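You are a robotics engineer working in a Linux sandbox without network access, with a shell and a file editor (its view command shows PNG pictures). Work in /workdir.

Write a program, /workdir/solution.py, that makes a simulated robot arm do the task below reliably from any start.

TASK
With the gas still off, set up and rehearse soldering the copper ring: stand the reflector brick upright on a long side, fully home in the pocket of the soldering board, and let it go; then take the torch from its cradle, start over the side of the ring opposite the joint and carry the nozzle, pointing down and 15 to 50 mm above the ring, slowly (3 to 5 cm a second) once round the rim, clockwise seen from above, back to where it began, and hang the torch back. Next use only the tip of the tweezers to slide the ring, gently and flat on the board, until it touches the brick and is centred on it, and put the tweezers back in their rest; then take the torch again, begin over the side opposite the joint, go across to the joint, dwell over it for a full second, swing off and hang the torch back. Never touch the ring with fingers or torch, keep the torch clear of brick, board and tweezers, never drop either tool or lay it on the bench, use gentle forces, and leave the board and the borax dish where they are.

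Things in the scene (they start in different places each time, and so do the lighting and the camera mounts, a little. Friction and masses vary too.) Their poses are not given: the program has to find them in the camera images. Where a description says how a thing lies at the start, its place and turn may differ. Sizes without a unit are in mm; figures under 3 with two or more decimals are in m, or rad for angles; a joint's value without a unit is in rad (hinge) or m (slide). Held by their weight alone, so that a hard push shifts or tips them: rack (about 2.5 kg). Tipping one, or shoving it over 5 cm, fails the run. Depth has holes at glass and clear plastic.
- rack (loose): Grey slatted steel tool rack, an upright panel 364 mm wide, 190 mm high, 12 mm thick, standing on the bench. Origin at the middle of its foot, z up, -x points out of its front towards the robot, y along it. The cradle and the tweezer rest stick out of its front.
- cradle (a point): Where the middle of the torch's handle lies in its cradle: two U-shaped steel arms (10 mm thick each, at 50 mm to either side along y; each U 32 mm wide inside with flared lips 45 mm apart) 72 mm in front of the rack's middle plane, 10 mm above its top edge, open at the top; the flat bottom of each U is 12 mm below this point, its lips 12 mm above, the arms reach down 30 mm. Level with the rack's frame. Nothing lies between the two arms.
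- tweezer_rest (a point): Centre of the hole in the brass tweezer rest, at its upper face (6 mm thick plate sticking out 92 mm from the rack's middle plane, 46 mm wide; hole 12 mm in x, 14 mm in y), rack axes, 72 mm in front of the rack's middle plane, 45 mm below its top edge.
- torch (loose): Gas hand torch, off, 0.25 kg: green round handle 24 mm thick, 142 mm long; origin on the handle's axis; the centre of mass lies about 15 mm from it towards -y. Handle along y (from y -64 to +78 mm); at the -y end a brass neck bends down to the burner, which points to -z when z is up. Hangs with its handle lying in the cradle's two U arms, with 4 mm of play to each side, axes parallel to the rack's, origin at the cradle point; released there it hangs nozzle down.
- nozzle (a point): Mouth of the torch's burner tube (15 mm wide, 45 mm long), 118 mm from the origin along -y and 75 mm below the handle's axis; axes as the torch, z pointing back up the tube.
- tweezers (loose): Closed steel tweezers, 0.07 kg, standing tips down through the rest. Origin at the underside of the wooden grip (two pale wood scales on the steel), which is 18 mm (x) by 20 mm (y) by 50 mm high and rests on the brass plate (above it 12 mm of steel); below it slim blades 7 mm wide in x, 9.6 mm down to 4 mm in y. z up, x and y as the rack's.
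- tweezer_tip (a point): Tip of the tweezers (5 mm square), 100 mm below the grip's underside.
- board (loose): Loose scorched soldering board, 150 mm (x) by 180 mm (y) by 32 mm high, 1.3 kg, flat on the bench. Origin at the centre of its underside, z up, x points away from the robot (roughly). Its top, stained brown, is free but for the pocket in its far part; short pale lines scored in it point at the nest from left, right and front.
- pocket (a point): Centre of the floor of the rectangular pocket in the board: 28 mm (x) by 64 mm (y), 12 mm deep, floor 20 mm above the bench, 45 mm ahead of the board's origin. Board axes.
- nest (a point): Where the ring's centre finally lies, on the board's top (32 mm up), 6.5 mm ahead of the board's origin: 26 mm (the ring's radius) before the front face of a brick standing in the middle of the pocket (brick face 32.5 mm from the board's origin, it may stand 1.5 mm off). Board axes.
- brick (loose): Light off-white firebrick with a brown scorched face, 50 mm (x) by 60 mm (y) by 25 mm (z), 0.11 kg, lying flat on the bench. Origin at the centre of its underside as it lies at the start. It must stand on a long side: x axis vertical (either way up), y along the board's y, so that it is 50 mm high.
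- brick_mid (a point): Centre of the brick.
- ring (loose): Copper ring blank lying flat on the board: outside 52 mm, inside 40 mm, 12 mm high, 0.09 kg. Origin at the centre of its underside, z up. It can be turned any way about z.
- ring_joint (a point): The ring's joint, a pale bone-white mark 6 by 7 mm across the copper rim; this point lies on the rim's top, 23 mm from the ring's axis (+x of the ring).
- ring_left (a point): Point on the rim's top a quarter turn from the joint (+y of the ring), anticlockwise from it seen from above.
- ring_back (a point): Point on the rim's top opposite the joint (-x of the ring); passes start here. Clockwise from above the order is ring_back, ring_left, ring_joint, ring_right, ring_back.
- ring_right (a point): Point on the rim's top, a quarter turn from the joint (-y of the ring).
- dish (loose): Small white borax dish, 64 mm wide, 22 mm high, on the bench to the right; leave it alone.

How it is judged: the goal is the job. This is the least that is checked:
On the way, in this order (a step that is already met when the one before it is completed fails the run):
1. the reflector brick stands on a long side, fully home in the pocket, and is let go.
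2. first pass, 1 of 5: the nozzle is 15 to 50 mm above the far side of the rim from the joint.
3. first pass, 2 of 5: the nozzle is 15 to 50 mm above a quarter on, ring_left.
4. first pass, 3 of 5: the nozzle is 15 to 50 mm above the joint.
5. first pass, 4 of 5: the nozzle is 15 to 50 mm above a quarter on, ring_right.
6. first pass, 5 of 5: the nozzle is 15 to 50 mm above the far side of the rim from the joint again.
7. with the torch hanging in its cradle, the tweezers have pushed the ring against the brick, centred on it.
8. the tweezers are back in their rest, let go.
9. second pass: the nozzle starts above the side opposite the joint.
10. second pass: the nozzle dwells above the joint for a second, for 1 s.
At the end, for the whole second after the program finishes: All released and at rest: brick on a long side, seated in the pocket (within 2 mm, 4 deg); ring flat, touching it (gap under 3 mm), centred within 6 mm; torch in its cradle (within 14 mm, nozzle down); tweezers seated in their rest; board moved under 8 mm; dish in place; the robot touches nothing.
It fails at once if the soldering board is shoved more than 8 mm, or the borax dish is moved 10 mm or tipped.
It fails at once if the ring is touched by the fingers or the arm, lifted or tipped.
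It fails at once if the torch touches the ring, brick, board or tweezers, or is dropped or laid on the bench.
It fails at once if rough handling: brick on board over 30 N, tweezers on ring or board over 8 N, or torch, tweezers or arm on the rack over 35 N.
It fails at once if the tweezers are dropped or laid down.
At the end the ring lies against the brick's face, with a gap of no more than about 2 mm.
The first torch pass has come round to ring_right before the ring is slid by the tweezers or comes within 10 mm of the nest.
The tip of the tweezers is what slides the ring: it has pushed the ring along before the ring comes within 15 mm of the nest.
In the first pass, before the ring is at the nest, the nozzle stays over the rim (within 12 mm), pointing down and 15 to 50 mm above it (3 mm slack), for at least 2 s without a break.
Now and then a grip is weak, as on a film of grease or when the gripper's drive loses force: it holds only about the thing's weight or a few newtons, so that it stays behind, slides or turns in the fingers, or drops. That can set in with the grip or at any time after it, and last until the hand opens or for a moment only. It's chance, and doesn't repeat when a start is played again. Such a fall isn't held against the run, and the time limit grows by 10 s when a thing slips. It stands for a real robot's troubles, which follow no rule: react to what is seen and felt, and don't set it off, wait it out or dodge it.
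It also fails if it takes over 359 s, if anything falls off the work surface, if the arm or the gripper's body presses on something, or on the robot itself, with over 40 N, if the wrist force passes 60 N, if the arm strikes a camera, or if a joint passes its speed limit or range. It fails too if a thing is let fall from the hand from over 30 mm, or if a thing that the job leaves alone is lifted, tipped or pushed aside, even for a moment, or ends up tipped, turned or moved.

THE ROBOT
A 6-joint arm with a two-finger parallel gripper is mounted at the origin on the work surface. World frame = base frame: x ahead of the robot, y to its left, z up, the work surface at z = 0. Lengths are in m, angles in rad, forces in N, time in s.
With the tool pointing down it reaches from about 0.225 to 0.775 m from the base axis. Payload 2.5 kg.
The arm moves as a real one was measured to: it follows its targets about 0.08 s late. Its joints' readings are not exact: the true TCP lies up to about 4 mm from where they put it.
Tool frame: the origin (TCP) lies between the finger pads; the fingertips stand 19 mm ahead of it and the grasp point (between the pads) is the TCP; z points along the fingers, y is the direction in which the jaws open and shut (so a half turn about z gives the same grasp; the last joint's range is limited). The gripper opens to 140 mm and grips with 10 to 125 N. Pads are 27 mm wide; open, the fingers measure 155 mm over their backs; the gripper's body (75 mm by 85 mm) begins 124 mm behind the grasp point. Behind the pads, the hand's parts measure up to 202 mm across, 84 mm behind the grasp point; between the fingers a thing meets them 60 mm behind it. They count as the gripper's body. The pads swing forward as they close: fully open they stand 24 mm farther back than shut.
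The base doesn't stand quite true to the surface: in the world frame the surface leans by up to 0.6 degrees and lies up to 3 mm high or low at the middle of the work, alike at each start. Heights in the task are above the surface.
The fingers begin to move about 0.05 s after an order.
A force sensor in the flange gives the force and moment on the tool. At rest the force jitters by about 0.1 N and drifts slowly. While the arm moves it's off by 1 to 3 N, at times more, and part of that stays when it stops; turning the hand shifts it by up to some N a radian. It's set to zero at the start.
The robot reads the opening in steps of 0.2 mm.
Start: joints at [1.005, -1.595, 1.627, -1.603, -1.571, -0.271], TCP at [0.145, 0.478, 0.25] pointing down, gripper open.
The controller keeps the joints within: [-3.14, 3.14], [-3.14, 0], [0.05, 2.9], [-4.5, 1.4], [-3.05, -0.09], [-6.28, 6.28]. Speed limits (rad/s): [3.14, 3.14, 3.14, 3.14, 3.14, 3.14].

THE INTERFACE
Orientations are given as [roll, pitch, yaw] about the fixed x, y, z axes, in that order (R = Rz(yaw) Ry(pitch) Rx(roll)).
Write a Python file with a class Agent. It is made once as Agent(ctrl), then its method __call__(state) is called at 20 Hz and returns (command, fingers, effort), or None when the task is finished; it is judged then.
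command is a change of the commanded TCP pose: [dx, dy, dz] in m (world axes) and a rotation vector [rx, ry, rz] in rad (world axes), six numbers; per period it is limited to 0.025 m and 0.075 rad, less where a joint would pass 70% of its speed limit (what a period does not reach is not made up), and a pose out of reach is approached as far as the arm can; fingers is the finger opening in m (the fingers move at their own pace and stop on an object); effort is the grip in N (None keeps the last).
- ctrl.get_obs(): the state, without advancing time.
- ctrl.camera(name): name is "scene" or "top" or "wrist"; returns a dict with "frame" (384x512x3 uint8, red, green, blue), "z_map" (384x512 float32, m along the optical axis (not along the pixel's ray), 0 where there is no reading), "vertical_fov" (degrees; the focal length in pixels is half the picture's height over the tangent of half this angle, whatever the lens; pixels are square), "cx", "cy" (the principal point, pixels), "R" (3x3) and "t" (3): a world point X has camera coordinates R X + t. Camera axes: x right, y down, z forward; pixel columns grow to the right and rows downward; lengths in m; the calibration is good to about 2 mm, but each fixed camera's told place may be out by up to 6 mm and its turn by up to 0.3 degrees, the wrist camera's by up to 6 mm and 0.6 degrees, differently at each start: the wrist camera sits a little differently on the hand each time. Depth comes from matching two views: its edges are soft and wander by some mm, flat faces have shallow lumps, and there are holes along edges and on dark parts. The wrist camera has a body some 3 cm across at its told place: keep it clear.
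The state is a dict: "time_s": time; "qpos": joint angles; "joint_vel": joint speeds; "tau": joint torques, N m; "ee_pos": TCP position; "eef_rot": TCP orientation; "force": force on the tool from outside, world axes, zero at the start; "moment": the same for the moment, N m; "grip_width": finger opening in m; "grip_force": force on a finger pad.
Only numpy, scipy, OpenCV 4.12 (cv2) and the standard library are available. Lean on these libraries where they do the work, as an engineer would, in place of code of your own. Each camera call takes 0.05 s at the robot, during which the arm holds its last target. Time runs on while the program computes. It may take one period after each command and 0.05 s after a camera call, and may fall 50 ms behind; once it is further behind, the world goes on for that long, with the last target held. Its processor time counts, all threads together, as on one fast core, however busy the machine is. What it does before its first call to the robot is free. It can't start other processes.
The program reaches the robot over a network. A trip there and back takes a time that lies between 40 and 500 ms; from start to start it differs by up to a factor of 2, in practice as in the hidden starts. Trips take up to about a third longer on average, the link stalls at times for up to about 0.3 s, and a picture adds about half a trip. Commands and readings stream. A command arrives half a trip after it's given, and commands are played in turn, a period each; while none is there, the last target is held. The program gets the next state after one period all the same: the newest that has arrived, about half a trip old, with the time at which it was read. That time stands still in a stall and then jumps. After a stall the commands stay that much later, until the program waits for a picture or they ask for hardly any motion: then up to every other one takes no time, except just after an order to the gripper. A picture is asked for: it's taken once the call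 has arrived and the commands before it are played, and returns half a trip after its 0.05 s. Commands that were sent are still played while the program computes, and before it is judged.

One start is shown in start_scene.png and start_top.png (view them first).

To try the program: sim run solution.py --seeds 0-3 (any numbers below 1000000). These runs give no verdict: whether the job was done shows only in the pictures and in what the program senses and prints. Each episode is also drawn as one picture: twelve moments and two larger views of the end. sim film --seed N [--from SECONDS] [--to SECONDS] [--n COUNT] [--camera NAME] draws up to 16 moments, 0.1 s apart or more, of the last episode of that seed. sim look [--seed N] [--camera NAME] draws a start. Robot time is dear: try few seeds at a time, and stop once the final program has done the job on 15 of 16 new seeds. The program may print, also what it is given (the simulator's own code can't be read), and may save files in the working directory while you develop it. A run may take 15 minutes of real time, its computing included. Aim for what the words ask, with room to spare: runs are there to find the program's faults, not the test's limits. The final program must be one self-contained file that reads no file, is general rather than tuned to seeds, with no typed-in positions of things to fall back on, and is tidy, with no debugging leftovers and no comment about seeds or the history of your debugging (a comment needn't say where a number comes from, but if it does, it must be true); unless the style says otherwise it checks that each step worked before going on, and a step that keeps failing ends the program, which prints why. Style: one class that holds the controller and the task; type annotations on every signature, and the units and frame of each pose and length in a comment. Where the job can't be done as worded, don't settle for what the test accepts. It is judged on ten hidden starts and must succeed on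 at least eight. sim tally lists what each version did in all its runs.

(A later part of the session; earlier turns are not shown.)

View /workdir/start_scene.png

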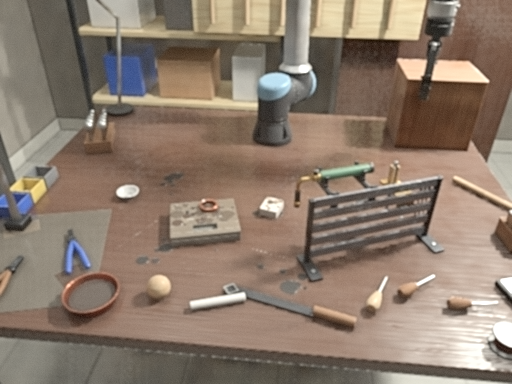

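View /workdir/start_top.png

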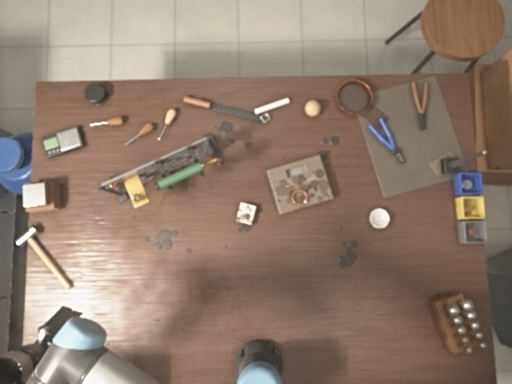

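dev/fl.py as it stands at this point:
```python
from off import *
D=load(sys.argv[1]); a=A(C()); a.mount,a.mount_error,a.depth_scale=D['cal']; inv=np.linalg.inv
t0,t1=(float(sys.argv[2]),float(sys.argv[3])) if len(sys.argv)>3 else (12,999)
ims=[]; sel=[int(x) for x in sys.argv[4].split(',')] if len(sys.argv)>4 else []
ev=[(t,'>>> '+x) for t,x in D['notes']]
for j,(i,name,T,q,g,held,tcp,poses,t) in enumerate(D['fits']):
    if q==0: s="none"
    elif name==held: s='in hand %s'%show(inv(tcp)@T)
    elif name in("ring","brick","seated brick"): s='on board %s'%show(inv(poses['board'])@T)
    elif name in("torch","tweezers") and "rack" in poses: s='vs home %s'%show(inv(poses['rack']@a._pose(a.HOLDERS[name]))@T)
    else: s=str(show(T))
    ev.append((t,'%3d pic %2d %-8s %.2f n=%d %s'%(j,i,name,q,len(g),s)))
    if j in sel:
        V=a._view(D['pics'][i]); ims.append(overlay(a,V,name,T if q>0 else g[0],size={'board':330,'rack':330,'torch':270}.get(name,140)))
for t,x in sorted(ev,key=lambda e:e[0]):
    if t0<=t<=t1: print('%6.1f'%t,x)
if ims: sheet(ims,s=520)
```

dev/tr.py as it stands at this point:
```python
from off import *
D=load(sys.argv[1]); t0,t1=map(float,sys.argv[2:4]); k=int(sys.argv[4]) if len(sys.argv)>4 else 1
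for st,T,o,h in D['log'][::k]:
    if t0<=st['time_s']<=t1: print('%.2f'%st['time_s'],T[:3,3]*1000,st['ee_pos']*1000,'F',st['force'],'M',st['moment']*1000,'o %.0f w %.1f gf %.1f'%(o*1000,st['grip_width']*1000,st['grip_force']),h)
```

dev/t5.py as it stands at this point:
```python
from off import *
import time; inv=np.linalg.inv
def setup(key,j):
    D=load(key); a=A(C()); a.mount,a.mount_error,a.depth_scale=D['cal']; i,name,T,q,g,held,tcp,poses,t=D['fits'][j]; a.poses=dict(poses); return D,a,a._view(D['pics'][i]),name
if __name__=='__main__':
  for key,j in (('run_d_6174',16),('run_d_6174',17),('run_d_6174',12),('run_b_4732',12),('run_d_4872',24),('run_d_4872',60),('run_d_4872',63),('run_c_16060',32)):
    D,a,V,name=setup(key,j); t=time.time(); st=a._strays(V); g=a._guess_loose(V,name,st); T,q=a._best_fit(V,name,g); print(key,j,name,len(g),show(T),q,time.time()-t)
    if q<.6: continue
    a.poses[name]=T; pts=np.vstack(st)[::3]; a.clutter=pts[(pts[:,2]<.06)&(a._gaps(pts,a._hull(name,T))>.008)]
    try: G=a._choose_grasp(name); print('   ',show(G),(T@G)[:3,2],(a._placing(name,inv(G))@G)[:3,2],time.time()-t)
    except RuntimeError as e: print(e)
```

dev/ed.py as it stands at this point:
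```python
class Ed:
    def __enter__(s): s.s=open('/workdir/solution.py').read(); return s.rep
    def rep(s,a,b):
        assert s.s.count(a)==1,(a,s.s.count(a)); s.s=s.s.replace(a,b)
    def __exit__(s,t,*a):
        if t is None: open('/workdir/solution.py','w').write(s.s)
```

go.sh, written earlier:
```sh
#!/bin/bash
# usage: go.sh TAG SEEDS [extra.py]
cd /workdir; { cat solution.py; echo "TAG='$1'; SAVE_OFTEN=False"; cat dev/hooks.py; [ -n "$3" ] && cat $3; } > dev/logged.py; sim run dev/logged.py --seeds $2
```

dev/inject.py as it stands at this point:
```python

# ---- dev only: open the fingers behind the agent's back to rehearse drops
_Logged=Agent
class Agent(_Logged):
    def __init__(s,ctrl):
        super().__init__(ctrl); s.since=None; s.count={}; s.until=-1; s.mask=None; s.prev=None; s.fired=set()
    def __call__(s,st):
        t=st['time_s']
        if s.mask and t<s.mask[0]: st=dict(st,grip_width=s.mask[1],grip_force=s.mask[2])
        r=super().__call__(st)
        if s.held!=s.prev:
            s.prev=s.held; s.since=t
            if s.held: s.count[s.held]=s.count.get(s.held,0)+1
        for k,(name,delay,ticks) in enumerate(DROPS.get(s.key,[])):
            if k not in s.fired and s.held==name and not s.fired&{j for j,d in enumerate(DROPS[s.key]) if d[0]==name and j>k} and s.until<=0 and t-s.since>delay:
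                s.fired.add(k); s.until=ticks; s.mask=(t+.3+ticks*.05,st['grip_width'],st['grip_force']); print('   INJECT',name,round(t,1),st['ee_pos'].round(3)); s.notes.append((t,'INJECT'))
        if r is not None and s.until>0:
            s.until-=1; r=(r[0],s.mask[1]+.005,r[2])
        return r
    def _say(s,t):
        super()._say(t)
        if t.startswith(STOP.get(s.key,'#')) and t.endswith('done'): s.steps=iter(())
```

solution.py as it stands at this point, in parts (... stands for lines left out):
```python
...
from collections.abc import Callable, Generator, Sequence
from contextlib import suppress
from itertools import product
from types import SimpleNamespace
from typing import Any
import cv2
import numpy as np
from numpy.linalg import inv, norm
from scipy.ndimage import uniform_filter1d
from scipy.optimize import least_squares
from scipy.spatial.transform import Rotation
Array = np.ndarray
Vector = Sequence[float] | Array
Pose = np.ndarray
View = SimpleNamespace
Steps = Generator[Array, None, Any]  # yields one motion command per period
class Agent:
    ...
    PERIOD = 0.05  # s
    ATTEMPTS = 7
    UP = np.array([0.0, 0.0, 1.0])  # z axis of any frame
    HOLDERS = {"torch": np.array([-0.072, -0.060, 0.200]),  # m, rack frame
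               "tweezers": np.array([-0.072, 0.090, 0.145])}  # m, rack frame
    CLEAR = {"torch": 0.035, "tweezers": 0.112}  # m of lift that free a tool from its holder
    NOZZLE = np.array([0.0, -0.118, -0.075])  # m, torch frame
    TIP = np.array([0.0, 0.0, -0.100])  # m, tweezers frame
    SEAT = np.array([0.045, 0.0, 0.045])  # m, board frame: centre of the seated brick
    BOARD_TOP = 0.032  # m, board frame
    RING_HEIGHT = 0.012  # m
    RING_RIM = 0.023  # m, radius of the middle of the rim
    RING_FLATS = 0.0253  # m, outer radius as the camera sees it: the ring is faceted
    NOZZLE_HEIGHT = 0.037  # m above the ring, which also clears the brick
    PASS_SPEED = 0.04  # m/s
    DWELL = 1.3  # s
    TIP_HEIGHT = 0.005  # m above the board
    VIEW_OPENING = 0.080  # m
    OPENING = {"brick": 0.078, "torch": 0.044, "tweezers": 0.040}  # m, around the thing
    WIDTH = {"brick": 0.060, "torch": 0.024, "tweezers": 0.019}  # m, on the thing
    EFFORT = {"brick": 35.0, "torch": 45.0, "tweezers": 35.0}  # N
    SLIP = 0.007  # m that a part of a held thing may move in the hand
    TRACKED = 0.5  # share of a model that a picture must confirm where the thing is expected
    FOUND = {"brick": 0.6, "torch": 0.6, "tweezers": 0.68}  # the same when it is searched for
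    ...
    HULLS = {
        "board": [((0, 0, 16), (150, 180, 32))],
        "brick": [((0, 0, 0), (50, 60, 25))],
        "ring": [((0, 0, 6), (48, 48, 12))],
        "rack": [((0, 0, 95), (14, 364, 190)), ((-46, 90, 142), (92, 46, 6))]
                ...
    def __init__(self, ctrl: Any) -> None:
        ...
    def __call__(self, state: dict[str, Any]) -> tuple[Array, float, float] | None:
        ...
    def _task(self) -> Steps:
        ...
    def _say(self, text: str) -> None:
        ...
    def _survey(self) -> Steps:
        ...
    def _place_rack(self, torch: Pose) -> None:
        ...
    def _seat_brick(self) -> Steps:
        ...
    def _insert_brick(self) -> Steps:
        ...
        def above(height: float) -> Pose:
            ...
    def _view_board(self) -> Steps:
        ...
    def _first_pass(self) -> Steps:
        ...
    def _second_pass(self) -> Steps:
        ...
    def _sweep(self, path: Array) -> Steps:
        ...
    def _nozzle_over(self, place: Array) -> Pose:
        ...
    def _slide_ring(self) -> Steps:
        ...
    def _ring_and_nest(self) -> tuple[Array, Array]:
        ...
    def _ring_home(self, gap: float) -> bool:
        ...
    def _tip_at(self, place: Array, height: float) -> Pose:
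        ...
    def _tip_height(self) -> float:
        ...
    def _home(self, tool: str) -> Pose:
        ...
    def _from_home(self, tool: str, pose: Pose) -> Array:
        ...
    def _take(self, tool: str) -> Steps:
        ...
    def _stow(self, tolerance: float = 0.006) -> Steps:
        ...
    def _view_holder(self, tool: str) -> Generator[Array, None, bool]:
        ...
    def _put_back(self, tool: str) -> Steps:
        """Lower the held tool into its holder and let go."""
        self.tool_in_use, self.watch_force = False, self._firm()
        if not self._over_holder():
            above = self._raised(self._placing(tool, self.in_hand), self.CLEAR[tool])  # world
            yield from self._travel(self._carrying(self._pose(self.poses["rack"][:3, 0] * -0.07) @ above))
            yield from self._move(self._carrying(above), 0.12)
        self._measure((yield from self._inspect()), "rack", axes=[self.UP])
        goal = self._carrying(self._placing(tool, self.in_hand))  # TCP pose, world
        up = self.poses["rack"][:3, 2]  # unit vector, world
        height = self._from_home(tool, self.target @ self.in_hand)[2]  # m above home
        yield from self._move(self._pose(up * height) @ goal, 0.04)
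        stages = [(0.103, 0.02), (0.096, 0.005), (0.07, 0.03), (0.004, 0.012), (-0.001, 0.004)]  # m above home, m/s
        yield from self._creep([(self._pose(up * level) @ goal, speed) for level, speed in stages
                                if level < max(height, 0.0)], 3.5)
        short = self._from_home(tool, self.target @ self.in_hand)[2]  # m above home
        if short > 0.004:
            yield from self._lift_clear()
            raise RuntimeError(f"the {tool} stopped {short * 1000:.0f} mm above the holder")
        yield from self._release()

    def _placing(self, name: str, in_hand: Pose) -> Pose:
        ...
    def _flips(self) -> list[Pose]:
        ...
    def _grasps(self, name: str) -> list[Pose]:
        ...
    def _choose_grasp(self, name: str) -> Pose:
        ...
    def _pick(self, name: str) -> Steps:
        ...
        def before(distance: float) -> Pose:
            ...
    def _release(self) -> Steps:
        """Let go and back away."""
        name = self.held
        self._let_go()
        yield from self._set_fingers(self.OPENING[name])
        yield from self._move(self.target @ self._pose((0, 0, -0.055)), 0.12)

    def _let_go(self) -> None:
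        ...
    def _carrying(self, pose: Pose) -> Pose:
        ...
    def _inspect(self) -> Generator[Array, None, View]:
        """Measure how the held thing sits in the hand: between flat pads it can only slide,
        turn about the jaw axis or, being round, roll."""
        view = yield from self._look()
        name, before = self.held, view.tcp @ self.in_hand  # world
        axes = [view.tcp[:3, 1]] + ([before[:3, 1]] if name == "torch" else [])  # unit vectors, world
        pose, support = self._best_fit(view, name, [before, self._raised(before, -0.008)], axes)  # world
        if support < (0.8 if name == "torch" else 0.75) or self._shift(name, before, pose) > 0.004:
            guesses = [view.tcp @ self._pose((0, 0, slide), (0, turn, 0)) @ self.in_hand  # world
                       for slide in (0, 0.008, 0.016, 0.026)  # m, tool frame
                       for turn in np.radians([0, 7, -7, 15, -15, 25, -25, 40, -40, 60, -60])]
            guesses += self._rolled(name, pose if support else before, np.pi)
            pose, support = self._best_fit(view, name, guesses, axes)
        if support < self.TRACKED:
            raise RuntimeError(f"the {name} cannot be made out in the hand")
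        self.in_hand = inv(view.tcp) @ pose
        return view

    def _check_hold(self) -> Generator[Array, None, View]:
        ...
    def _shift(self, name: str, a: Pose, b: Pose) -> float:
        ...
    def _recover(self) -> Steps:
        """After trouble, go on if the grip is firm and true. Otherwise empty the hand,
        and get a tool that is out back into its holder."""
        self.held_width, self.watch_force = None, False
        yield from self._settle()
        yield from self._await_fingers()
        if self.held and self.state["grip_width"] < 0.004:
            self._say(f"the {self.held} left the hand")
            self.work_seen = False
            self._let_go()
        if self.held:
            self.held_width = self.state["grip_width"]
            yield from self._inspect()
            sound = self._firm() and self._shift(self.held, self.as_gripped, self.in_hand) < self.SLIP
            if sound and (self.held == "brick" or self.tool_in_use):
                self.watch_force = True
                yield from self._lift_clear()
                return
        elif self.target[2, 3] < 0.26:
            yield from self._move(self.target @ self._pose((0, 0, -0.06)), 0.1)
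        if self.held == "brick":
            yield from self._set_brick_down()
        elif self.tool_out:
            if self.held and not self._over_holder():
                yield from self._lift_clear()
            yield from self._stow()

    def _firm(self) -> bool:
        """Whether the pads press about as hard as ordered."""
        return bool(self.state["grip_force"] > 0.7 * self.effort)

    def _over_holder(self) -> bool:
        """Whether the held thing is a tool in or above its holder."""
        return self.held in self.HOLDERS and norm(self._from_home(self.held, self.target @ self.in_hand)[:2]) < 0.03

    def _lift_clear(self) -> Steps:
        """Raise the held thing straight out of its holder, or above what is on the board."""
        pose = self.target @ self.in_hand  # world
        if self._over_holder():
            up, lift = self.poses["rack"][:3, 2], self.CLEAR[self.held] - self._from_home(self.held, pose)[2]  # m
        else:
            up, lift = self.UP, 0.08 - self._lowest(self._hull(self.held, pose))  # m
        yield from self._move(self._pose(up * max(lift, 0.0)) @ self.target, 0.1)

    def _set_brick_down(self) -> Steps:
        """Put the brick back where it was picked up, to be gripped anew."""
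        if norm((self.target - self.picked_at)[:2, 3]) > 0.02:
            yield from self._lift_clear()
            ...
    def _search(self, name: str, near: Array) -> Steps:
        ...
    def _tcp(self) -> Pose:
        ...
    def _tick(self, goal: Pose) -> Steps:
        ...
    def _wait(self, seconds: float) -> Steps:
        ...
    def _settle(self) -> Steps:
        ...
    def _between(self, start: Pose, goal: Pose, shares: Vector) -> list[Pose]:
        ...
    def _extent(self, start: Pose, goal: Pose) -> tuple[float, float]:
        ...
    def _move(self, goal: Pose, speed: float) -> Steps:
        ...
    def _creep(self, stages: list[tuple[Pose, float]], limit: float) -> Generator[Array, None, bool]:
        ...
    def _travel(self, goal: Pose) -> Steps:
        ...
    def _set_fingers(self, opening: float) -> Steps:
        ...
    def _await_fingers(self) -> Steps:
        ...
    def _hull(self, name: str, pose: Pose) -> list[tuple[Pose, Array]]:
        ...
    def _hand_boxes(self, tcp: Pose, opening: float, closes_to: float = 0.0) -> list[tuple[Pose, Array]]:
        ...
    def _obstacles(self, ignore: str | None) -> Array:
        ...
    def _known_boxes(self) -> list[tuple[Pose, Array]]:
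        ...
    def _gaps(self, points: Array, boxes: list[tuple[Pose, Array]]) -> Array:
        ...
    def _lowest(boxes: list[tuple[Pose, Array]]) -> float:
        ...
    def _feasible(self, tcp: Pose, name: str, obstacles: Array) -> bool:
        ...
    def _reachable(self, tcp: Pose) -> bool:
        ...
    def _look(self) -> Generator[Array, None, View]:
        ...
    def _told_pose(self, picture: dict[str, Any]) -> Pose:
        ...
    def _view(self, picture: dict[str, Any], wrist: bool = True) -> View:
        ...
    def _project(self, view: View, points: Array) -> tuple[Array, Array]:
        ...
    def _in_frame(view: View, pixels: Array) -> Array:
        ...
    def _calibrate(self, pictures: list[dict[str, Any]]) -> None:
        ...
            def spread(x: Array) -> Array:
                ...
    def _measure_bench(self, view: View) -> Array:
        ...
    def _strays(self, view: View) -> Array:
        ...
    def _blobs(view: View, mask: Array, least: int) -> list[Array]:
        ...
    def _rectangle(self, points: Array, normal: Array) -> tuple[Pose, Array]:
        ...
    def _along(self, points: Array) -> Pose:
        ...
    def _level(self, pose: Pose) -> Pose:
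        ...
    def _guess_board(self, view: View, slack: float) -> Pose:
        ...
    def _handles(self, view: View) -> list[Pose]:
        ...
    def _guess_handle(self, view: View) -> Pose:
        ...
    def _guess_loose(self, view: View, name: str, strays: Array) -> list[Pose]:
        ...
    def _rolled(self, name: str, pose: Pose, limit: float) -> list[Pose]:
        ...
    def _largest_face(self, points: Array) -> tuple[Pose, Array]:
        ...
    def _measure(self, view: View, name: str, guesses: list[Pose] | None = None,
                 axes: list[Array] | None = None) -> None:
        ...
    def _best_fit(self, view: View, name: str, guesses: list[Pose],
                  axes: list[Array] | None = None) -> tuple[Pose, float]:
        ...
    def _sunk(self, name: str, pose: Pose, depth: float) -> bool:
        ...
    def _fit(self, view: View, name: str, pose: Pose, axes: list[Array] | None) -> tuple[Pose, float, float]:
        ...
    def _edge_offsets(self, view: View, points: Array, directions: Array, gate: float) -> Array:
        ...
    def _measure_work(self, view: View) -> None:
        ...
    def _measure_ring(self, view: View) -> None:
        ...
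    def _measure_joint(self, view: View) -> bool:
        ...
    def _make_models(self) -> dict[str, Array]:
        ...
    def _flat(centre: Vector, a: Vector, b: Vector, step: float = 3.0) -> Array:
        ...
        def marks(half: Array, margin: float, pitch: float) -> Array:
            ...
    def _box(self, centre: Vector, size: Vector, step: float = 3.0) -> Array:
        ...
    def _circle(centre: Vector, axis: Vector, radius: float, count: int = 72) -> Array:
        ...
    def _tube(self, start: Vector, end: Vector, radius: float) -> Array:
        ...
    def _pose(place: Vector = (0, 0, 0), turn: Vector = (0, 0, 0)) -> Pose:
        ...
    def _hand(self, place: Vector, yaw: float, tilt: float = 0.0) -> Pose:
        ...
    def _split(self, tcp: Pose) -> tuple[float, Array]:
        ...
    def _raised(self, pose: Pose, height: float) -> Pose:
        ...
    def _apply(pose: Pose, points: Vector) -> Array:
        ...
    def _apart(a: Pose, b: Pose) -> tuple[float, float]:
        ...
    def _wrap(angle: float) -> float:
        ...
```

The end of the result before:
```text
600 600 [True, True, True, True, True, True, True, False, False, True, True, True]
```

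```bash
cd /workdir/dev && python - <<'E'
s=open('inject.py').read()
s=s.replace("if s.mask and t<s.mask[0]:","if s.mask and t<s.mask[0] and st['grip_width']>s.mask[1]-.002:")
s=s.replace("and t-s.since>delay:","and (t-s.since>delay if delay>0 else (not s.tool_in_use and s._over_holder() and s._from_home(name,s.target@s.in_hand)[2]<-delay)):")
open('inject.py','w').write(s)
open('d1.py','w').write("""DROPS={'6174':[('torch',-0.028,7),('tweezers',-0.05,7)],'19534':[('tweezers',7,9)],'4732':[('tweezers',4.2,9)],'150':[('torch',3.0,7)]}
STOP={'6174':'put the tw','19534':'put the tw','4732':'put the tw','150':'hang the torch'}
""")
E
cat inject.py d1.py > x.py; cd ..; time dev/go.sh f 0,2,4,5 dev/x.py
```

```text
seed 0: ran (148.02 s, 5.33 s of it while the program computed)
  peaks (forces smoothed over 0.04 s; joint_speed as a share of its limit): {'wrist_N': 28.28, 'joint_speed': 0.46}
  printed:
    key 6174
    [ 14.8 s] survey the bench: done
    [ 42.2 s] seat the brick: done
    [ 62.0 s] first pass: done
       INJECT torch 67.7 [0.567 0.165 0.226]
    [ 69.2 s] hang the torch: the torch stopped 25 mm above the holder
    [ 76.9 s] hang the torch: done
    [104.8 s] slide the ring: done
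       INJECT tweezers 115.5 [0.529 0.322 0.232]
    [116.4 s] put the tweezers back: the tweezers slipped
    [122.1 s] put the tweezers back: the rack is not seen where expected
    [127.7 s] put the tweezers back: the rack is not seen where expected
    [133.3 s] put the tweezers back: the rack is not seen where expected
    [137.0 s] put the tweezers back: the tweezers cannot be made out in the hand
    [142.7 s] put the tweezers back: the tweezers cannot be made out in the hand
    [146.3 s] put the tweezers back: the tweezers cannot be made out in the hand
    [146.3 s] giving up: 'put the tweezers back' failed 7 times
seed 2: ran (122.96 s, 2.01 s of it while the program computed)
  peaks (forces smoothed over 0.04 s; joint_speed as a share of its limit): {'wrist_N': 11.84, 'joint_speed': 0.55}
  printed:
    key 19534
    [ 16.3 s] survey the bench: done
    [ 45.2 s] seat the brick: done
    [ 66.3 s] first pass: done
    [ 79.2 s] hang the torch: done
       INJECT tweezers 92.3 [ 0.501 -0.108  0.214]
    [ 93.0 s] slide the ring: the tweezers moved in the hand
    [ 94.2 s] slide the ring: the tweezers slipped
    [ 94.5 s] the tweezers left the hand
    [ 98.4 s] picking up the tweezers: not properly in the holder
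    [115.3 s] slide the ring: the rack is not seen where expected
    [116.8 s] slide the ring: the rack is not seen where expected
    [118.3 s] slide the ring: the rack is not seen where expected
    [119.8 s] slide the ring: the rack is not seen where expected
    [121.4 s] slide the ring: the rack is not seen where expected
    [121.4 s] giving up: 'slide the ring' failed 7 times
seed 4: ran (179.08 s, 1.97 s of it while the program computed)
  peaks (forces smoothed over 0.04 s; joint_speed as a share of its limit): {'wrist_N': 6.33, 'joint_speed': 0.51}
  printed:
    key 4732
    [ 14.7 s] survey the bench: done
    [ 26.6 s] seat the brick: the grip on the brick went weak
    [ 56.6 s] seat the brick: done
    [ 76.2 s] first pass: done
    [ 88.1 s] hang the torch: done
       INJECT tweezers 97.7 [0.486 0.268 0.279]
    [ 98.5 s] slide the ring: the tweezers slipped
    [ 99.1 s] the tweezers left the hand
    [102.8 s] picking up the tweezers: not properly in the holder
    [141.4 s] slide the ring: the grip on the tweezers went weak
    [159.0 s] slide the ring: done
    [177.5 s] put the tweezers back: done
seed 5: ran (131.92 s, 3.98 s of it while the program computed)
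  peaks (forces smoothed over 0.04 s; joint_speed as a share of its limit): {'wrist_N': 11.17, 'joint_speed': 0.48}
  printed:
    key 150
    [ 14.9 s] survey the bench: done
    [ 42.9 s] seat the brick: done
       INJECT torch 53.7 [0.484 0.168 0.224]
    [ 54.4 s] first pass: the torch slipped
    [ 55.2 s] the torch left the hand
    [ 58.0 s] picking up the torch: not properly in the holder
    [ 78.8 s] picking up the torch: not properly in the holder
    [117.4 s] first pass: done
    [129.9 s] hang the torch: done
seed 0 drawn, picture: /workdir/pics/film_32_0.png
seed 2 drawn, picture: /workdir/pics/film_32_2.png
seed 4 drawn, picture: /workdir/pics/film_32_4.png
seed 5 drawn, picture: /workdir/pics/film_32_5.png
4 run

real	3m52.311s
user	0m0.044s
sys	0m0.008s
```

```bash
cd /workdir/dev && python fl.py run_f_6174 110 150; python tr.py run_f_6174 115.3 118 2; echo; python fl.py run_f_19534 90 125; echo; python fl.py run_f_150 52 100;  python fl.py run_f_4732 97 142
```

```bash
cd /workdir/dev && python - <<'E'
from t5 import *
ims=[]
for k,idx in (('run_f_6174',(-7,-5,-1)),('run_f_19534',(-7,-6,-4))):
    D=load(k); ims.append(np.hstack([np.ascontiguousarray(D['pics'][i]['frame'][...,::-1]) for i in idx]))
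cv2.imwrite('/workdir/pics/a.png',np.vstack(ims))
E
```

View /workdir/pics/a.png

```text
 110.4  48 pic 24 tweezers 0.80 n=2 in hand [ -1.14   0.39  30.63 179.89   0.   -90.  ]
 110.4  49 pic 24 rack     0.78 n=1 [618.41 253.61   2.46   0.03   0.51  14.3 ]
 115.5 >>> INJECT
 116.4 >>> put the tweezers back: the tweezers slipped
 120.2  50 pic 25 tweezers 0.45 n=2 in hand [  3.9   -0.63  14.73 177.36   0.   -90.  ]
 120.2  51 pic 25 tweezers 0.55 n=45 in hand [  -0.26   -0.72   34.72 -174.77    0.    -90.  ]
 122.1 >>> put the tweezers back: the rack is not seen where expected
 122.1  52 pic 26 tweezers 0.53 n=2 in hand [   0.14   -0.63   34.11 -174.93    0.    -90.  ]
 122.1  53 pic 26 tweezers 0.54 n=45 in hand [  -0.05   -0.63   32.16 -174.28    0.    -90.  ]
 122.1  54 pic 26 rack     0.33 n=1 [620.   255.64   1.45   0.03   0.51  15.47]
 125.8  55 pic 27 tweezers 0.50 n=2 in hand [   0.04   -0.73   34.09 -174.94    0.    -90.  ]
 125.8  56 pic 27 tweezers 0.52 n=45 in hand [  -0.22   -0.74   33.92 -174.58    0.    -90.  ]
 127.7 >>> put the tweezers back: the rack is not seen where expected
 127.7  57 pic 28 tweezers 0.50 n=2 in hand [  -0.34   -0.7    33.04 -174.21    0.    -90.  ]
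 127.7  58 pic 28 tweezers 0.50 n=45 in hand [  -0.39   -0.7    32.66 -174.09    0.    -90.  ]
 127.7  59 pic 28 rack     0.33 n=1 [618.72 255.68   1.54   0.03   0.51  15.96]
 131.4  60 pic 29 tweezers 0.56 n=2 in hand [  -0.55   -0.64   33.07 -174.08    0.    -90.  ]
 131.4  61 pic 29 tweezers 0.56 n=45 in hand [  -0.59   -0.66   33.   -173.99    0.    -90.  ]
 133.3 >>> put the tweezers back: the rack is not seen where expected
 133.3  62 pic 30 tweezers 0.55 n=2 in hand [  -0.03   -0.68   34.75 -175.03    0.    -90.  ]
 133.3  63 pic 30 tweezers 0.58 n=45 in hand [  -2.26   -1.1    73.03 -177.56    0.    -90.  ]
 133.3  64 pic 30 rack     0.32 n=1 [617.59 254.92   1.23   0.03   0.51  15.28]
 137.0 >>> put the tweezers back: the tweezers cannot be made out in the hand
 137.0  65 pic 31 tweezers 0.49 n=2 in hand [  -3.51   -6.19   77.39 -176.9     0.    -90.  ]
 137.0  66 pic 31 tweezers 0.30 n=45 in hand [  -4.41   -7.09   76.21 -174.69    0.    -90.  ]
 140.8  67 pic 32 tweezers 0.44 n=2 in hand [  -4.25   -6.86   77.1  -175.45    0.    -90.  ]
 140.8  68 pic 32 tweezers 0.55 n=45 in hand [  -4.28   -5.1    76.74 -175.44    0.    -90.  ]
 142.7 >>> put the tweezers back: the tweezers cannot be made out in the hand
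 142.7  69 pic 33 tweezers 0.00 n=2 none
 142.7  70 pic 33 tweezers 0.31 n=45 in hand [ -4.11  -7.94  92.54 178.47   0.   -90.  ]
 146.3 >>> put the tweezers back: the tweezers cannot be made out in the hand
 146.3 >>> giving up: 'put the tweezers back' failed 7 times
 146.3  71 pic 34 tweezers 0.28 n=2 in hand [ -3.98  -7.99  92.34 177.08   0.   -90.  ]
 146.3  72 pic 34 tweezers 0.30 n=45 in hand [ -3.8   -8.04  91.54 177.73   0.   -90.  ]
115.36 [529.08 322.34 230.33] [529.07 322.34 234.25] F [  0.76 -15.74  -1.19] M [-533.68  -48.07 -143.16] o 0 w 17.0 gf 35.9 tweezers
115.46 [529.06 322.34 229.15] [529.06 322.34 233.07] F [  0.96 -15.79  -0.71] M [-537.76  -37.38 -144.47] o 0 w 17.0 gf 35.9 tweezers
115.57 [529.05 322.34 227.96] [529.05 322.34 231.78] F [  1.45 -15.86  -0.34] M [-553.13  -70.27 -151.7 ] o 0 w 17.0 gf 35.9 tweezers
115.66 [529.04 322.34 226.77] [529.04 322.33 230.69] F [  1.58 -15.92  -1.04] M [-535.66  -68.   -143.56] o 0 w 17.0 gf 35.9 tweezers
115.77 [529.03 322.33 225.58] [529.03 322.34 229.4 ] F [  1.59 -16.26  -0.6 ] M [-571.37  -68.91 -156.84] o 0 w 17.0 gf 35.9 tweezers
115.87 [529.02 322.33 224.39] [529.05 322.34 228.27] F [  1.35 -15.82  -0.24] M [-544.76  -52.89 -138.97] o 0 w 17.0 gf 35.9 tweezers
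115.94 [529.01 322.33 223.2 ] [529.04 322.35 227.38] F [  1.31 -15.63  -0.28] M [-543.5   -58.91 -145.99] o 0 w 17.0 gf 35.9 tweezers
116.05 [529.   322.33 222.01] [529.03 322.34 226.1 ] F [  0.82 -16.15  -0.44] M [-555.68  -46.61 -139.27] o 0 w 17.0 gf 35.9 tweezers
116.15 [528.99 322.33 220.82] [529.02 322.34 224.92] F [  1.35 -16.11  -0.03] M [-558.68  -59.3  -155.67] o 0 w 17.0 gf 35.9 tweezers
116.16 [528.98 322.32 219.63] [529.02 322.33 224.82] F [  1.03 -16.27  -0.15] M [-558.34  -63.72 -145.2 ] o 0 w 17.0 gf 35.9 tweezers
116.16 [528.97 322.32 218.44] [529.02 322.33 224.82] F [  1.03 -16.27  -0.15] M [-558.34  -63.72 -145.2 ] o 0 w 17.0 gf 35.9 tweezers
116.47 [528.97 322.32 218.44] [529.26 322.51 223.51] F [ -2.19 -17.22  14.78] M [-870.49 1200.99 -138.67] o 0 w 6.4 gf 36.2 tweezers
116.57 [528.97 322.32 218.44] [529.37 322.54 223.26] F [ -2.51 -17.17  18.4 ] M [-853.92 1217.25 -137.59] o 0 w 6.4 gf 36.3 tweezers
116.66 [528.97 322.32 218.44] [529.43 322.58 222.69] F [ -3.58 -17.09  21.05] M [-967.49 1659.65 -130.39] o 0 w 6.4 gf 37.0 tweezers
116.76 [528.97 322.32 218.44] [529.24 322.55 221.46] F [ -3.8  -17.08  19.29] M [-1015.78  1918.11  -131.17] o 0 w 6.4 gf 38.1 tweezers
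116.87 [528.97 322.32 218.44] [528.86 322.44 219.9 ] F [ -4.67 -17.43  12.67] M [-1123.2   2324.21  -107.92] o 0 w 6.4 gf 38.9 tweezers
116.96 [528.97 322.32 218.44] [528.71 322.39 219.34] F [ -3.8  -17.09  11.16] M [-1072.44  2086.14  -125.76] o 0 w 6.4 gf 38.6 tweezers
117.06 [528.97 322.32 218.44] [528.81 322.42 219.37] F [ -3.67 -16.88  12.89] M [-1038.38  1988.58  -117.09] o 0 w 6.4 gf 38.8 tweezers
117.17 [528.97 322.32 218.44] [528.86 322.43 219.47] F [ -3.7  -17.15  12.84] M [-1028.94  1965.83  -123.35] o 0 w 6.4 gf 38.7 tweezers
117.26 [528.97 322.32 218.44] [528.84 322.43 219.46] F [ -3.48 -17.23  12.69] M [-1045.84  2001.97  -120.12] o 0 w 6.4 gf 38.7 tweezers
117.37 [528.97 322.32 218.44] [528.84 322.43 219.45] F [ -3.67 -17.01  13.06] M [-1042.99  2006.14  -119.04] o 0 w 6.4 gf 38.7 tweezers
117.46 [528.97 322.32 218.44] [528.84 322.43 219.45] F [ -3.78 -17.06  12.63] M [-1032.03  2004.23  -113.38] o 0 w 6.4 gf 38.7 tweezers
117.57 [528.97 322.32 218.44] [528.84 322.43 219.44] F [ -3.6  -16.98  12.78] M [-1030.3   2004.5   -124.78] o 0 w 6.4 gf 38.7 tweezers
117.67 [528.97 322.32 218.44] [528.84 322.43 219.45] F [ -3.63 -17.04  12.64] M [-1035.24  2005.08  -116.7 ] o 0 w 6.4 gf 38.7 tweezers
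117.76 [528.97 322.32 218.44] [528.84 322.43 219.44] F [ -3.46 -16.85  12.57] M [-1034.82  1991.59  -116.31] o 0 w 6.4 gf 38.7 tweezers
117.85 [528.97 322.32 218.44] [528.84 322.42 219.44] F [ -3.75 -16.66  12.77] M [-1047.43  2003.59  -121.36] o 0 w 6.4 gf 38.7 tweezers
117.96 [528.97 322.32 218.44] [528.84 322.43 219.44] F [ -3.74 -16.97  12.75] M [-1037.54  2001.74  -116.35] o 0 w 6.4 gf 38.7 tweezers

  92.3 >>> INJECT
  93.0 >>> slide the ring: the tweezers moved in the hand
  93.0  32 pic 19 tweezers 0.32 n=2 in hand [ -1.06   0.44  36.92 179.01   0.   -90.  ]
  93.0  33 pic 19 tweezers 0.66 n=45 in hand [ -0.99   0.73  56.71 179.27   0.   -90.  ]
  94.2 >>> slide the ring: the tweezers slipped
  94.5 >>> the tweezers left the hand
  98.4 >>> picking up the tweezers: not properly in the holder
  98.4  34 pic 20 tweezers 0.83 n=4 vs home [-169.59 -627.46 -137.65   85.62    1.02   33.09]
 102.5  35 pic 21 tweezers 0.87 n=1 vs home [-167.54 -626.85 -136.03   85.6     1.68   33.25]
 115.3 >>> slide the ring: the rack is not seen where expected
 115.3  36 pic 22 tweezers 0.80 n=2 in hand [ -19.39   -0.21   30.12 -120.05    0.    -90.  ]
 115.3  37 pic 22 rack     0.44 n=1 [645.84 290.09   4.12   0.17   0.55  14.26]
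 116.2  38 pic 23 tweezers 0.82 n=2 in hand [ -19.37   -0.22   30.17 -120.09    0.    -90.  ]
 116.8 >>> slide the ring: the rack is not seen where expected
 116.8  39 pic 24 tweezers 0.84 n=2 in hand [ -19.37   -0.21   30.18 -120.21    0.    -90.  ]
 116.8  40 pic 24 rack     0.43 n=1 [645.89 290.2    4.21   0.17   0.55  14.29]
 117.8  41 pic 25 tweezers 0.84 n=2 in hand [ -19.43   -0.25   30.24 -120.05    0.    -90.  ]
 118.3 >>> slide the ring: the rack is not seen where expected
 118.3  42 pic 26 tweezers 0.85 n=2 in hand [ -19.36   -0.22   30.05 -120.12    0.    -90.  ]
 118.3  43 pic 26 rack     0.43 n=1 [645.55 290.04   4.09   0.17   0.55  14.41]
 119.2  44 pic 27 tweezers 0.84 n=2 in hand [ -19.24   -0.23   30.06 -120.27    0.    -90.  ]
 119.8 >>> slide the ring: the rack is not seen where expected
 119.8  45 pic 28 tweezers 0.89 n=2 in hand [ -19.23   -0.24   30.1  -120.27    0.    -90.  ]
 119.8  46 pic 28 rack     0.43 n=1 [645.7  290.23   4.32   0.17   0.55  14.32]
 120.8  47 pic 29 tweezers 0.85 n=2 in hand [ -19.32   -0.21   30.1  -120.31    0.    -90.  ]
 121.4 >>> slide the ring: the rack is not seen where expected
 121.4 >>> giving up: 'slide the ring' failed 7 times
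 121.4  48 pic 30 tweezers 0.84 n=2 in hand [ -19.25   -0.21   30.25 -120.21    0.    -90.  ]
 121.4  49 pic 30 rack     0.45 n=1 [645.76 290.21   4.23   0.17   0.55  14.27]

  52.1  23 pic 12 torch    0.88 n=2 in hand [ -14.62   -0.24   -7.61 -179.98    0.48  -90.  ]
  53.7 >>> INJECT
  54.4 >>> first pass: the torch slipped
  55.2 >>> the torch left the hand
  58.0 >>> picking up the torch: not properly in the holder
  58.0  24 pic 13 torch    0.83 n=102 vs home [-189.87 -137.18 -190.11   15.55  -87.62   -3.76]
  62.1  25 pic 14 torch    0.90 n=21 vs home [-188.87 -136.63 -188.92    6.31  -86.86    5.39]
  70.8  26 pic 15 torch    0.84 n=2 in hand [  -0.48   -0.36   10.34 -175.96   87.26  -85.96]
  70.8  27 pic 15 rack     0.57 n=1 [606.57 329.99   2.31   0.08   0.55  18.15]
  78.8 >>> picking up the torch: not properly in the holder
  78.8  28 pic 16 rack     0.80 n=1 [607.85 329.76   1.79   0.08   0.55  17.17]
  78.8  29 pic 16 torch    0.76 n=33 vs home [  1.9  -15.66   0.6    0.18  -1.13   0.71]
  83.9  30 pic 17 torch    0.90 n=2 in hand [   0.88   -0.21   -7.28 -179.87   -0.54  -90.  ]
  83.9  31 pic 17 rack     0.77 n=1 [607.09 330.3    1.88   0.08   0.55  17.38]
  92.2  32 pic 18 rack     0.80 n=1 [607.96 329.71   1.73   0.08   0.55  17.14]
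  92.2  33 pic 18 torch    0.77 n=33 vs home [-0.65  0.82  0.35  0.14 -1.14  0.24]
  96.8  34 pic 19 board    0.93 n=1 [ 511.62 -164.94    1.39   -0.13    0.9     2.76]
  96.8  35 pic 19 seated brick 0.95 n=1 on board [44.61  0.07 44.76  0.    0.    1.15]
  96.8  36 pic 19 ring     0.93 n=1 on board [-34.69  -0.41  31.39  -0.     0.    -0.  ]
  97.7 >>> INJECT
  98.5 >>> slide the ring: the tweezers slipped
  99.1 >>> the tweezers left the hand
 102.8 >>> picking up the tweezers: not properly in the holder
 102.8  35 pic 22 tweezers 0.81 n=4 vs home [-111.8  -226.08 -137.22   85.51    3.32  -13.5 ]
 107.1  36 pic 23 tweezers 0.73 n=1 vs home [-112.15 -223.83 -137.14   85.31    0.58  -13.12]
 117.2  37 pic 24 tweezers 0.81 n=2 in hand [ -10.62   -0.1    34.19 -134.64    0.    -90.  ]
 117.2  38 pic 24 rack     0.62 n=1 [639.99 282.51   4.52   0.07   0.57  15.38]
 131.9  39 pic 25 rack     0.82 n=1 [638.01 280.53   2.56   0.07   0.57  14.69]
 133.0  40 pic 26 rack     0.82 n=1 [638.11 280.58   2.6    0.07   0.57  14.67]
 138.6  41 pic 27 tweezers 0.81 n=2 in hand [  -1.27   -0.18   30.9  -179.79    0.    -90.  ]
 141.4 >>> slide the ring: the grip on the tweezers went weak
```

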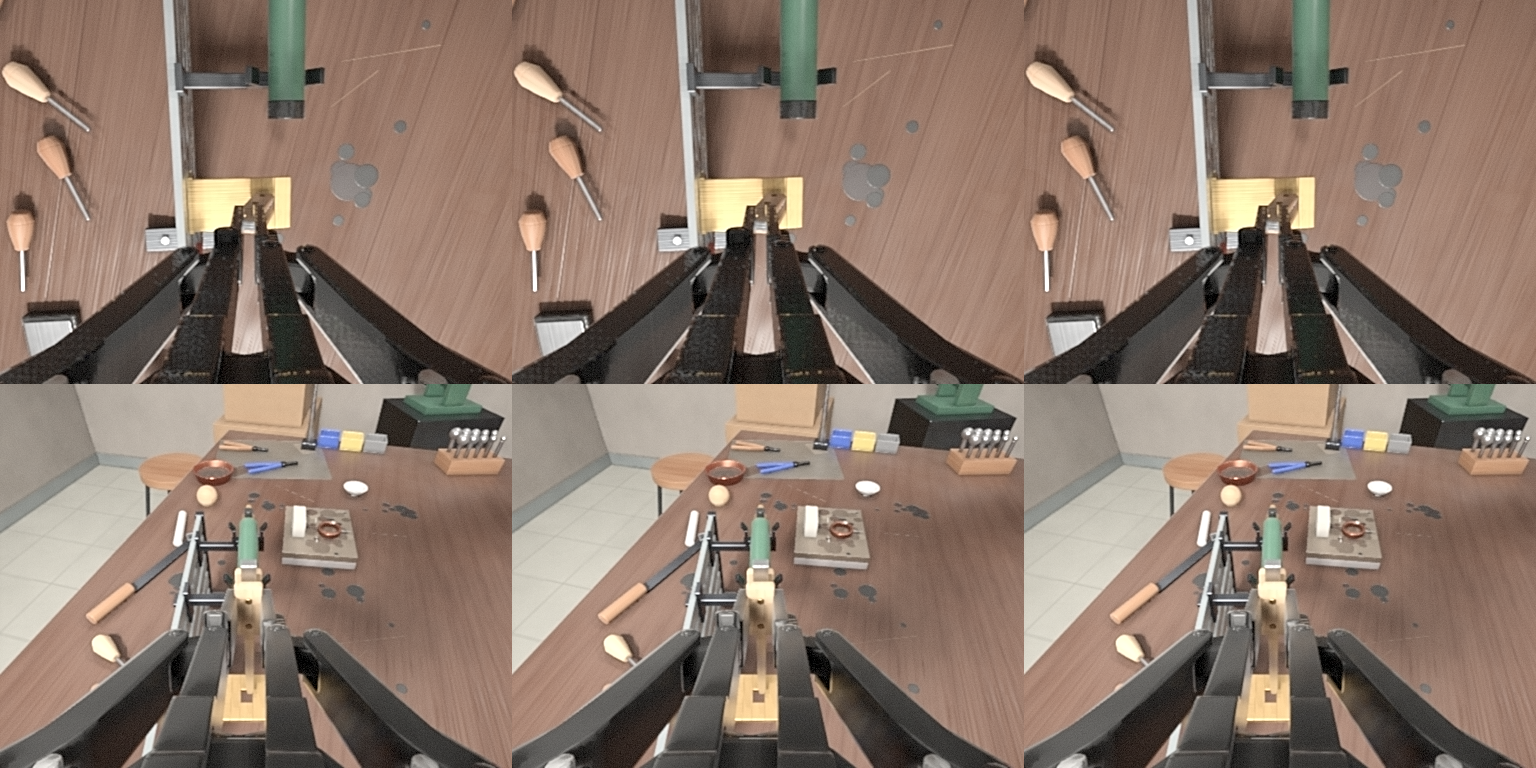

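```bash
cd /workdir/dev && python - <<'E'
from ed import Ed
with Ed() as rep:
    rep('''        self._measure((yield from self._inspect()), "rack", axes=[self.UP])
''','''        rack, support = self._best_fit((yield from self._inspect()), "rack", [self.poses["rack"]], [self.UP])  # world
        if support > 0.35:  # a slanted hand sees little of it; failing that, the last measurement stands
            self.poses["rack"] = rack
''')
    rep('''        height = self._from_home(tool, self.target @ self.in_hand)[2]  # m above home
''','''        height = self._held_height()  # m above home
''')
    rep('''        short = self._from_home(tool, self.target @ self.in_hand)[2]  # m above home
''','''        short = self._held_height()  # m above home
''')
    rep('''for slide in (0, 0.008, 0.016, 0.026)  # m, tool frame''','''for slide in (0, 0.008, 0.016, 0.026, 0.036, 0.045)  # m, tool frame''')
    rep('''            self._let_go()
        if self.held:
''','''            self._let_go()
        elif self._over_holder() and self._held_height() < self.CLEAR[self.held] - 0.012:
            yield from self._lower_by_feel()
        if self.held:
''')
    rep('''    def _lift_clear(self) -> Steps:
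        """Raise the held thing straight out of its holder, or above what is on the board."""
        pose = self.target @ self.in_hand  # world
        if self._over_holder():
            up, lift = self.poses["rack"][:3, 2], self.CLEAR[self.held] - self._from_home(self.held, pose)[2]  # m
        else:
            up, lift = self.UP, 0.08 - self._lowest(self._hull(self.held, pose))  # m
''','''    def _held_height(self) -> float:
        """Commanded height (m, along the rack's z) of the held tool above its place in the holder."""
        return float(self._from_home(self.held, self.target @ self.in_hand)[2])

    def _lower_by_feel(self) -> Steps:
        """Let go of a tool that is part way in its holder once it rests there, however far it has slid."""
        up = self.poses["rack"][:3, 2]  # unit vector, world
        seated = self._pose(-up * (self._held_height() + 0.001)) @ self.target  # TCP pose, world
        yield from self._move(self._pose(up * 0.005) @ self.target, 0.05)  # takes off any load
        yield from self._creep([(seated, 0.006)], 3.5)
        yield from self._release()

    def _lift_clear(self) -> Steps:
        """Raise the held thing straight out of its holder, or above what is on the board."""
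        if self._over_holder():
            up, lift = self.poses["rack"][:3, 2], self.CLEAR[self.held] - self._held_height()  # world; m
        else:
            up, lift = self.UP, 0.08 - self._lowest(self._hull(self.held, self.target @ self.in_hand))  # world; m
''')
E
sed -n '/    def _recover/,/    def _firm/p' ../solution.py; cd ..; time dev/go.sh g 0,2 dev/x.py
```

```text
    def _recover(self) -> Steps:
        """After trouble, go on if the grip is firm and true. Otherwise empty the hand,
        and get a tool that is out back into its holder."""
        self.held_width, self.watch_force = None, False
        yield from self._settle()
        yield from self._await_fingers()
        if self.held and self.state["grip_width"] < 0.004:
            self._say(f"the {self.held} left the hand")
            self.work_seen = False
            self._let_go()
        elif self._over_holder() and self._held_height() < self.CLEAR[self.held] - 0.012:
            yield from self._lower_by_feel()
        if self.held:
            self.held_width = self.state["grip_width"]
            yield from self._inspect()
            sound = self._firm() and self._shift(self.held, self.as_gripped, self.in_hand) < self.SLIP
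            if sound and (self.held == "brick" or self.tool_in_use):
                self.watch_force = True
                yield from self._lift_clear()
                return
        elif self.target[2, 3] < 0.26:
            yield from self._move(self.target @ self._pose((0, 0, -0.06)), 0.1)
        if self.held == "brick":
            yield from self._set_brick_down()
        elif self.tool_out:
            if self.held and not self._over_holder():
                yield from self._lift_clear()
            yield from self._stow()

    def _firm(self) -> bool:
seed 0: ran (125.9 s, 2.29 s of it while the program computed)
  peaks (forces smoothed over 0.04 s; joint_speed as a share of its limit): {'wrist_N': 17.31, 'joint_speed': 0.45}
  printed:
    key 6174
    [ 14.7 s] survey the bench: done
    [ 41.8 s] seat the brick: done
    [ 61.6 s] first pass: done
       INJECT torch 67.4 [0.568 0.165 0.226]
    [ 68.7 s] hang the torch: the torch stopped 28 mm above the holder
    [ 76.5 s] hang the torch: done
    [104.5 s] slide the ring: done
       INJECT tweezers 115.3 [0.53  0.322 0.233]
    [115.9 s] put the tweezers back: the grip on the tweezers went weak
    [124.3 s] put the tweezers back: done
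seed 2: ran (160.45 s, 4.47 s of it while the program computed)
  peaks (forces smoothed over 0.04 s; joint_speed as a share of its limit): {'wrist_N': 10.77, 'joint_speed': 0.55}
  printed:
    key 19534
    [ 16.2 s] survey the bench: done
    [ 45.3 s] seat the brick: done
    [ 66.3 s] first pass: done
    [ 79.4 s] hang the torch: done
    [ 85.8 s] slide the ring: the grip on the tweezers went weak
       INJECT tweezers 103.8 [ 0.502 -0.108  0.214]
    [105.0 s] slide the ring: the tweezers slipped
    [105.9 s] slide the ring: the tweezers slipped
    [106.2 s] the tweezers left the hand
    [120.4 s] slide the ring: the tweezers cannot be found
    [132.8 s] slide the ring: the tweezers cannot be found
    [145.6 s] slide the ring: the tweezers cannot be found
    [158.7 s] slide the ring: the tweezers cannot be found
    [158.7 s] giving up: 'slide the ring' failed 7 times
seed 0 drawn, picture: /workdir/pics/film_34_0.png
seed 2 drawn, picture: /workdir/pics/film_34_2.png
2 run

real	3m36.256s
user	0m0.042s
sys	0m0.015s
```

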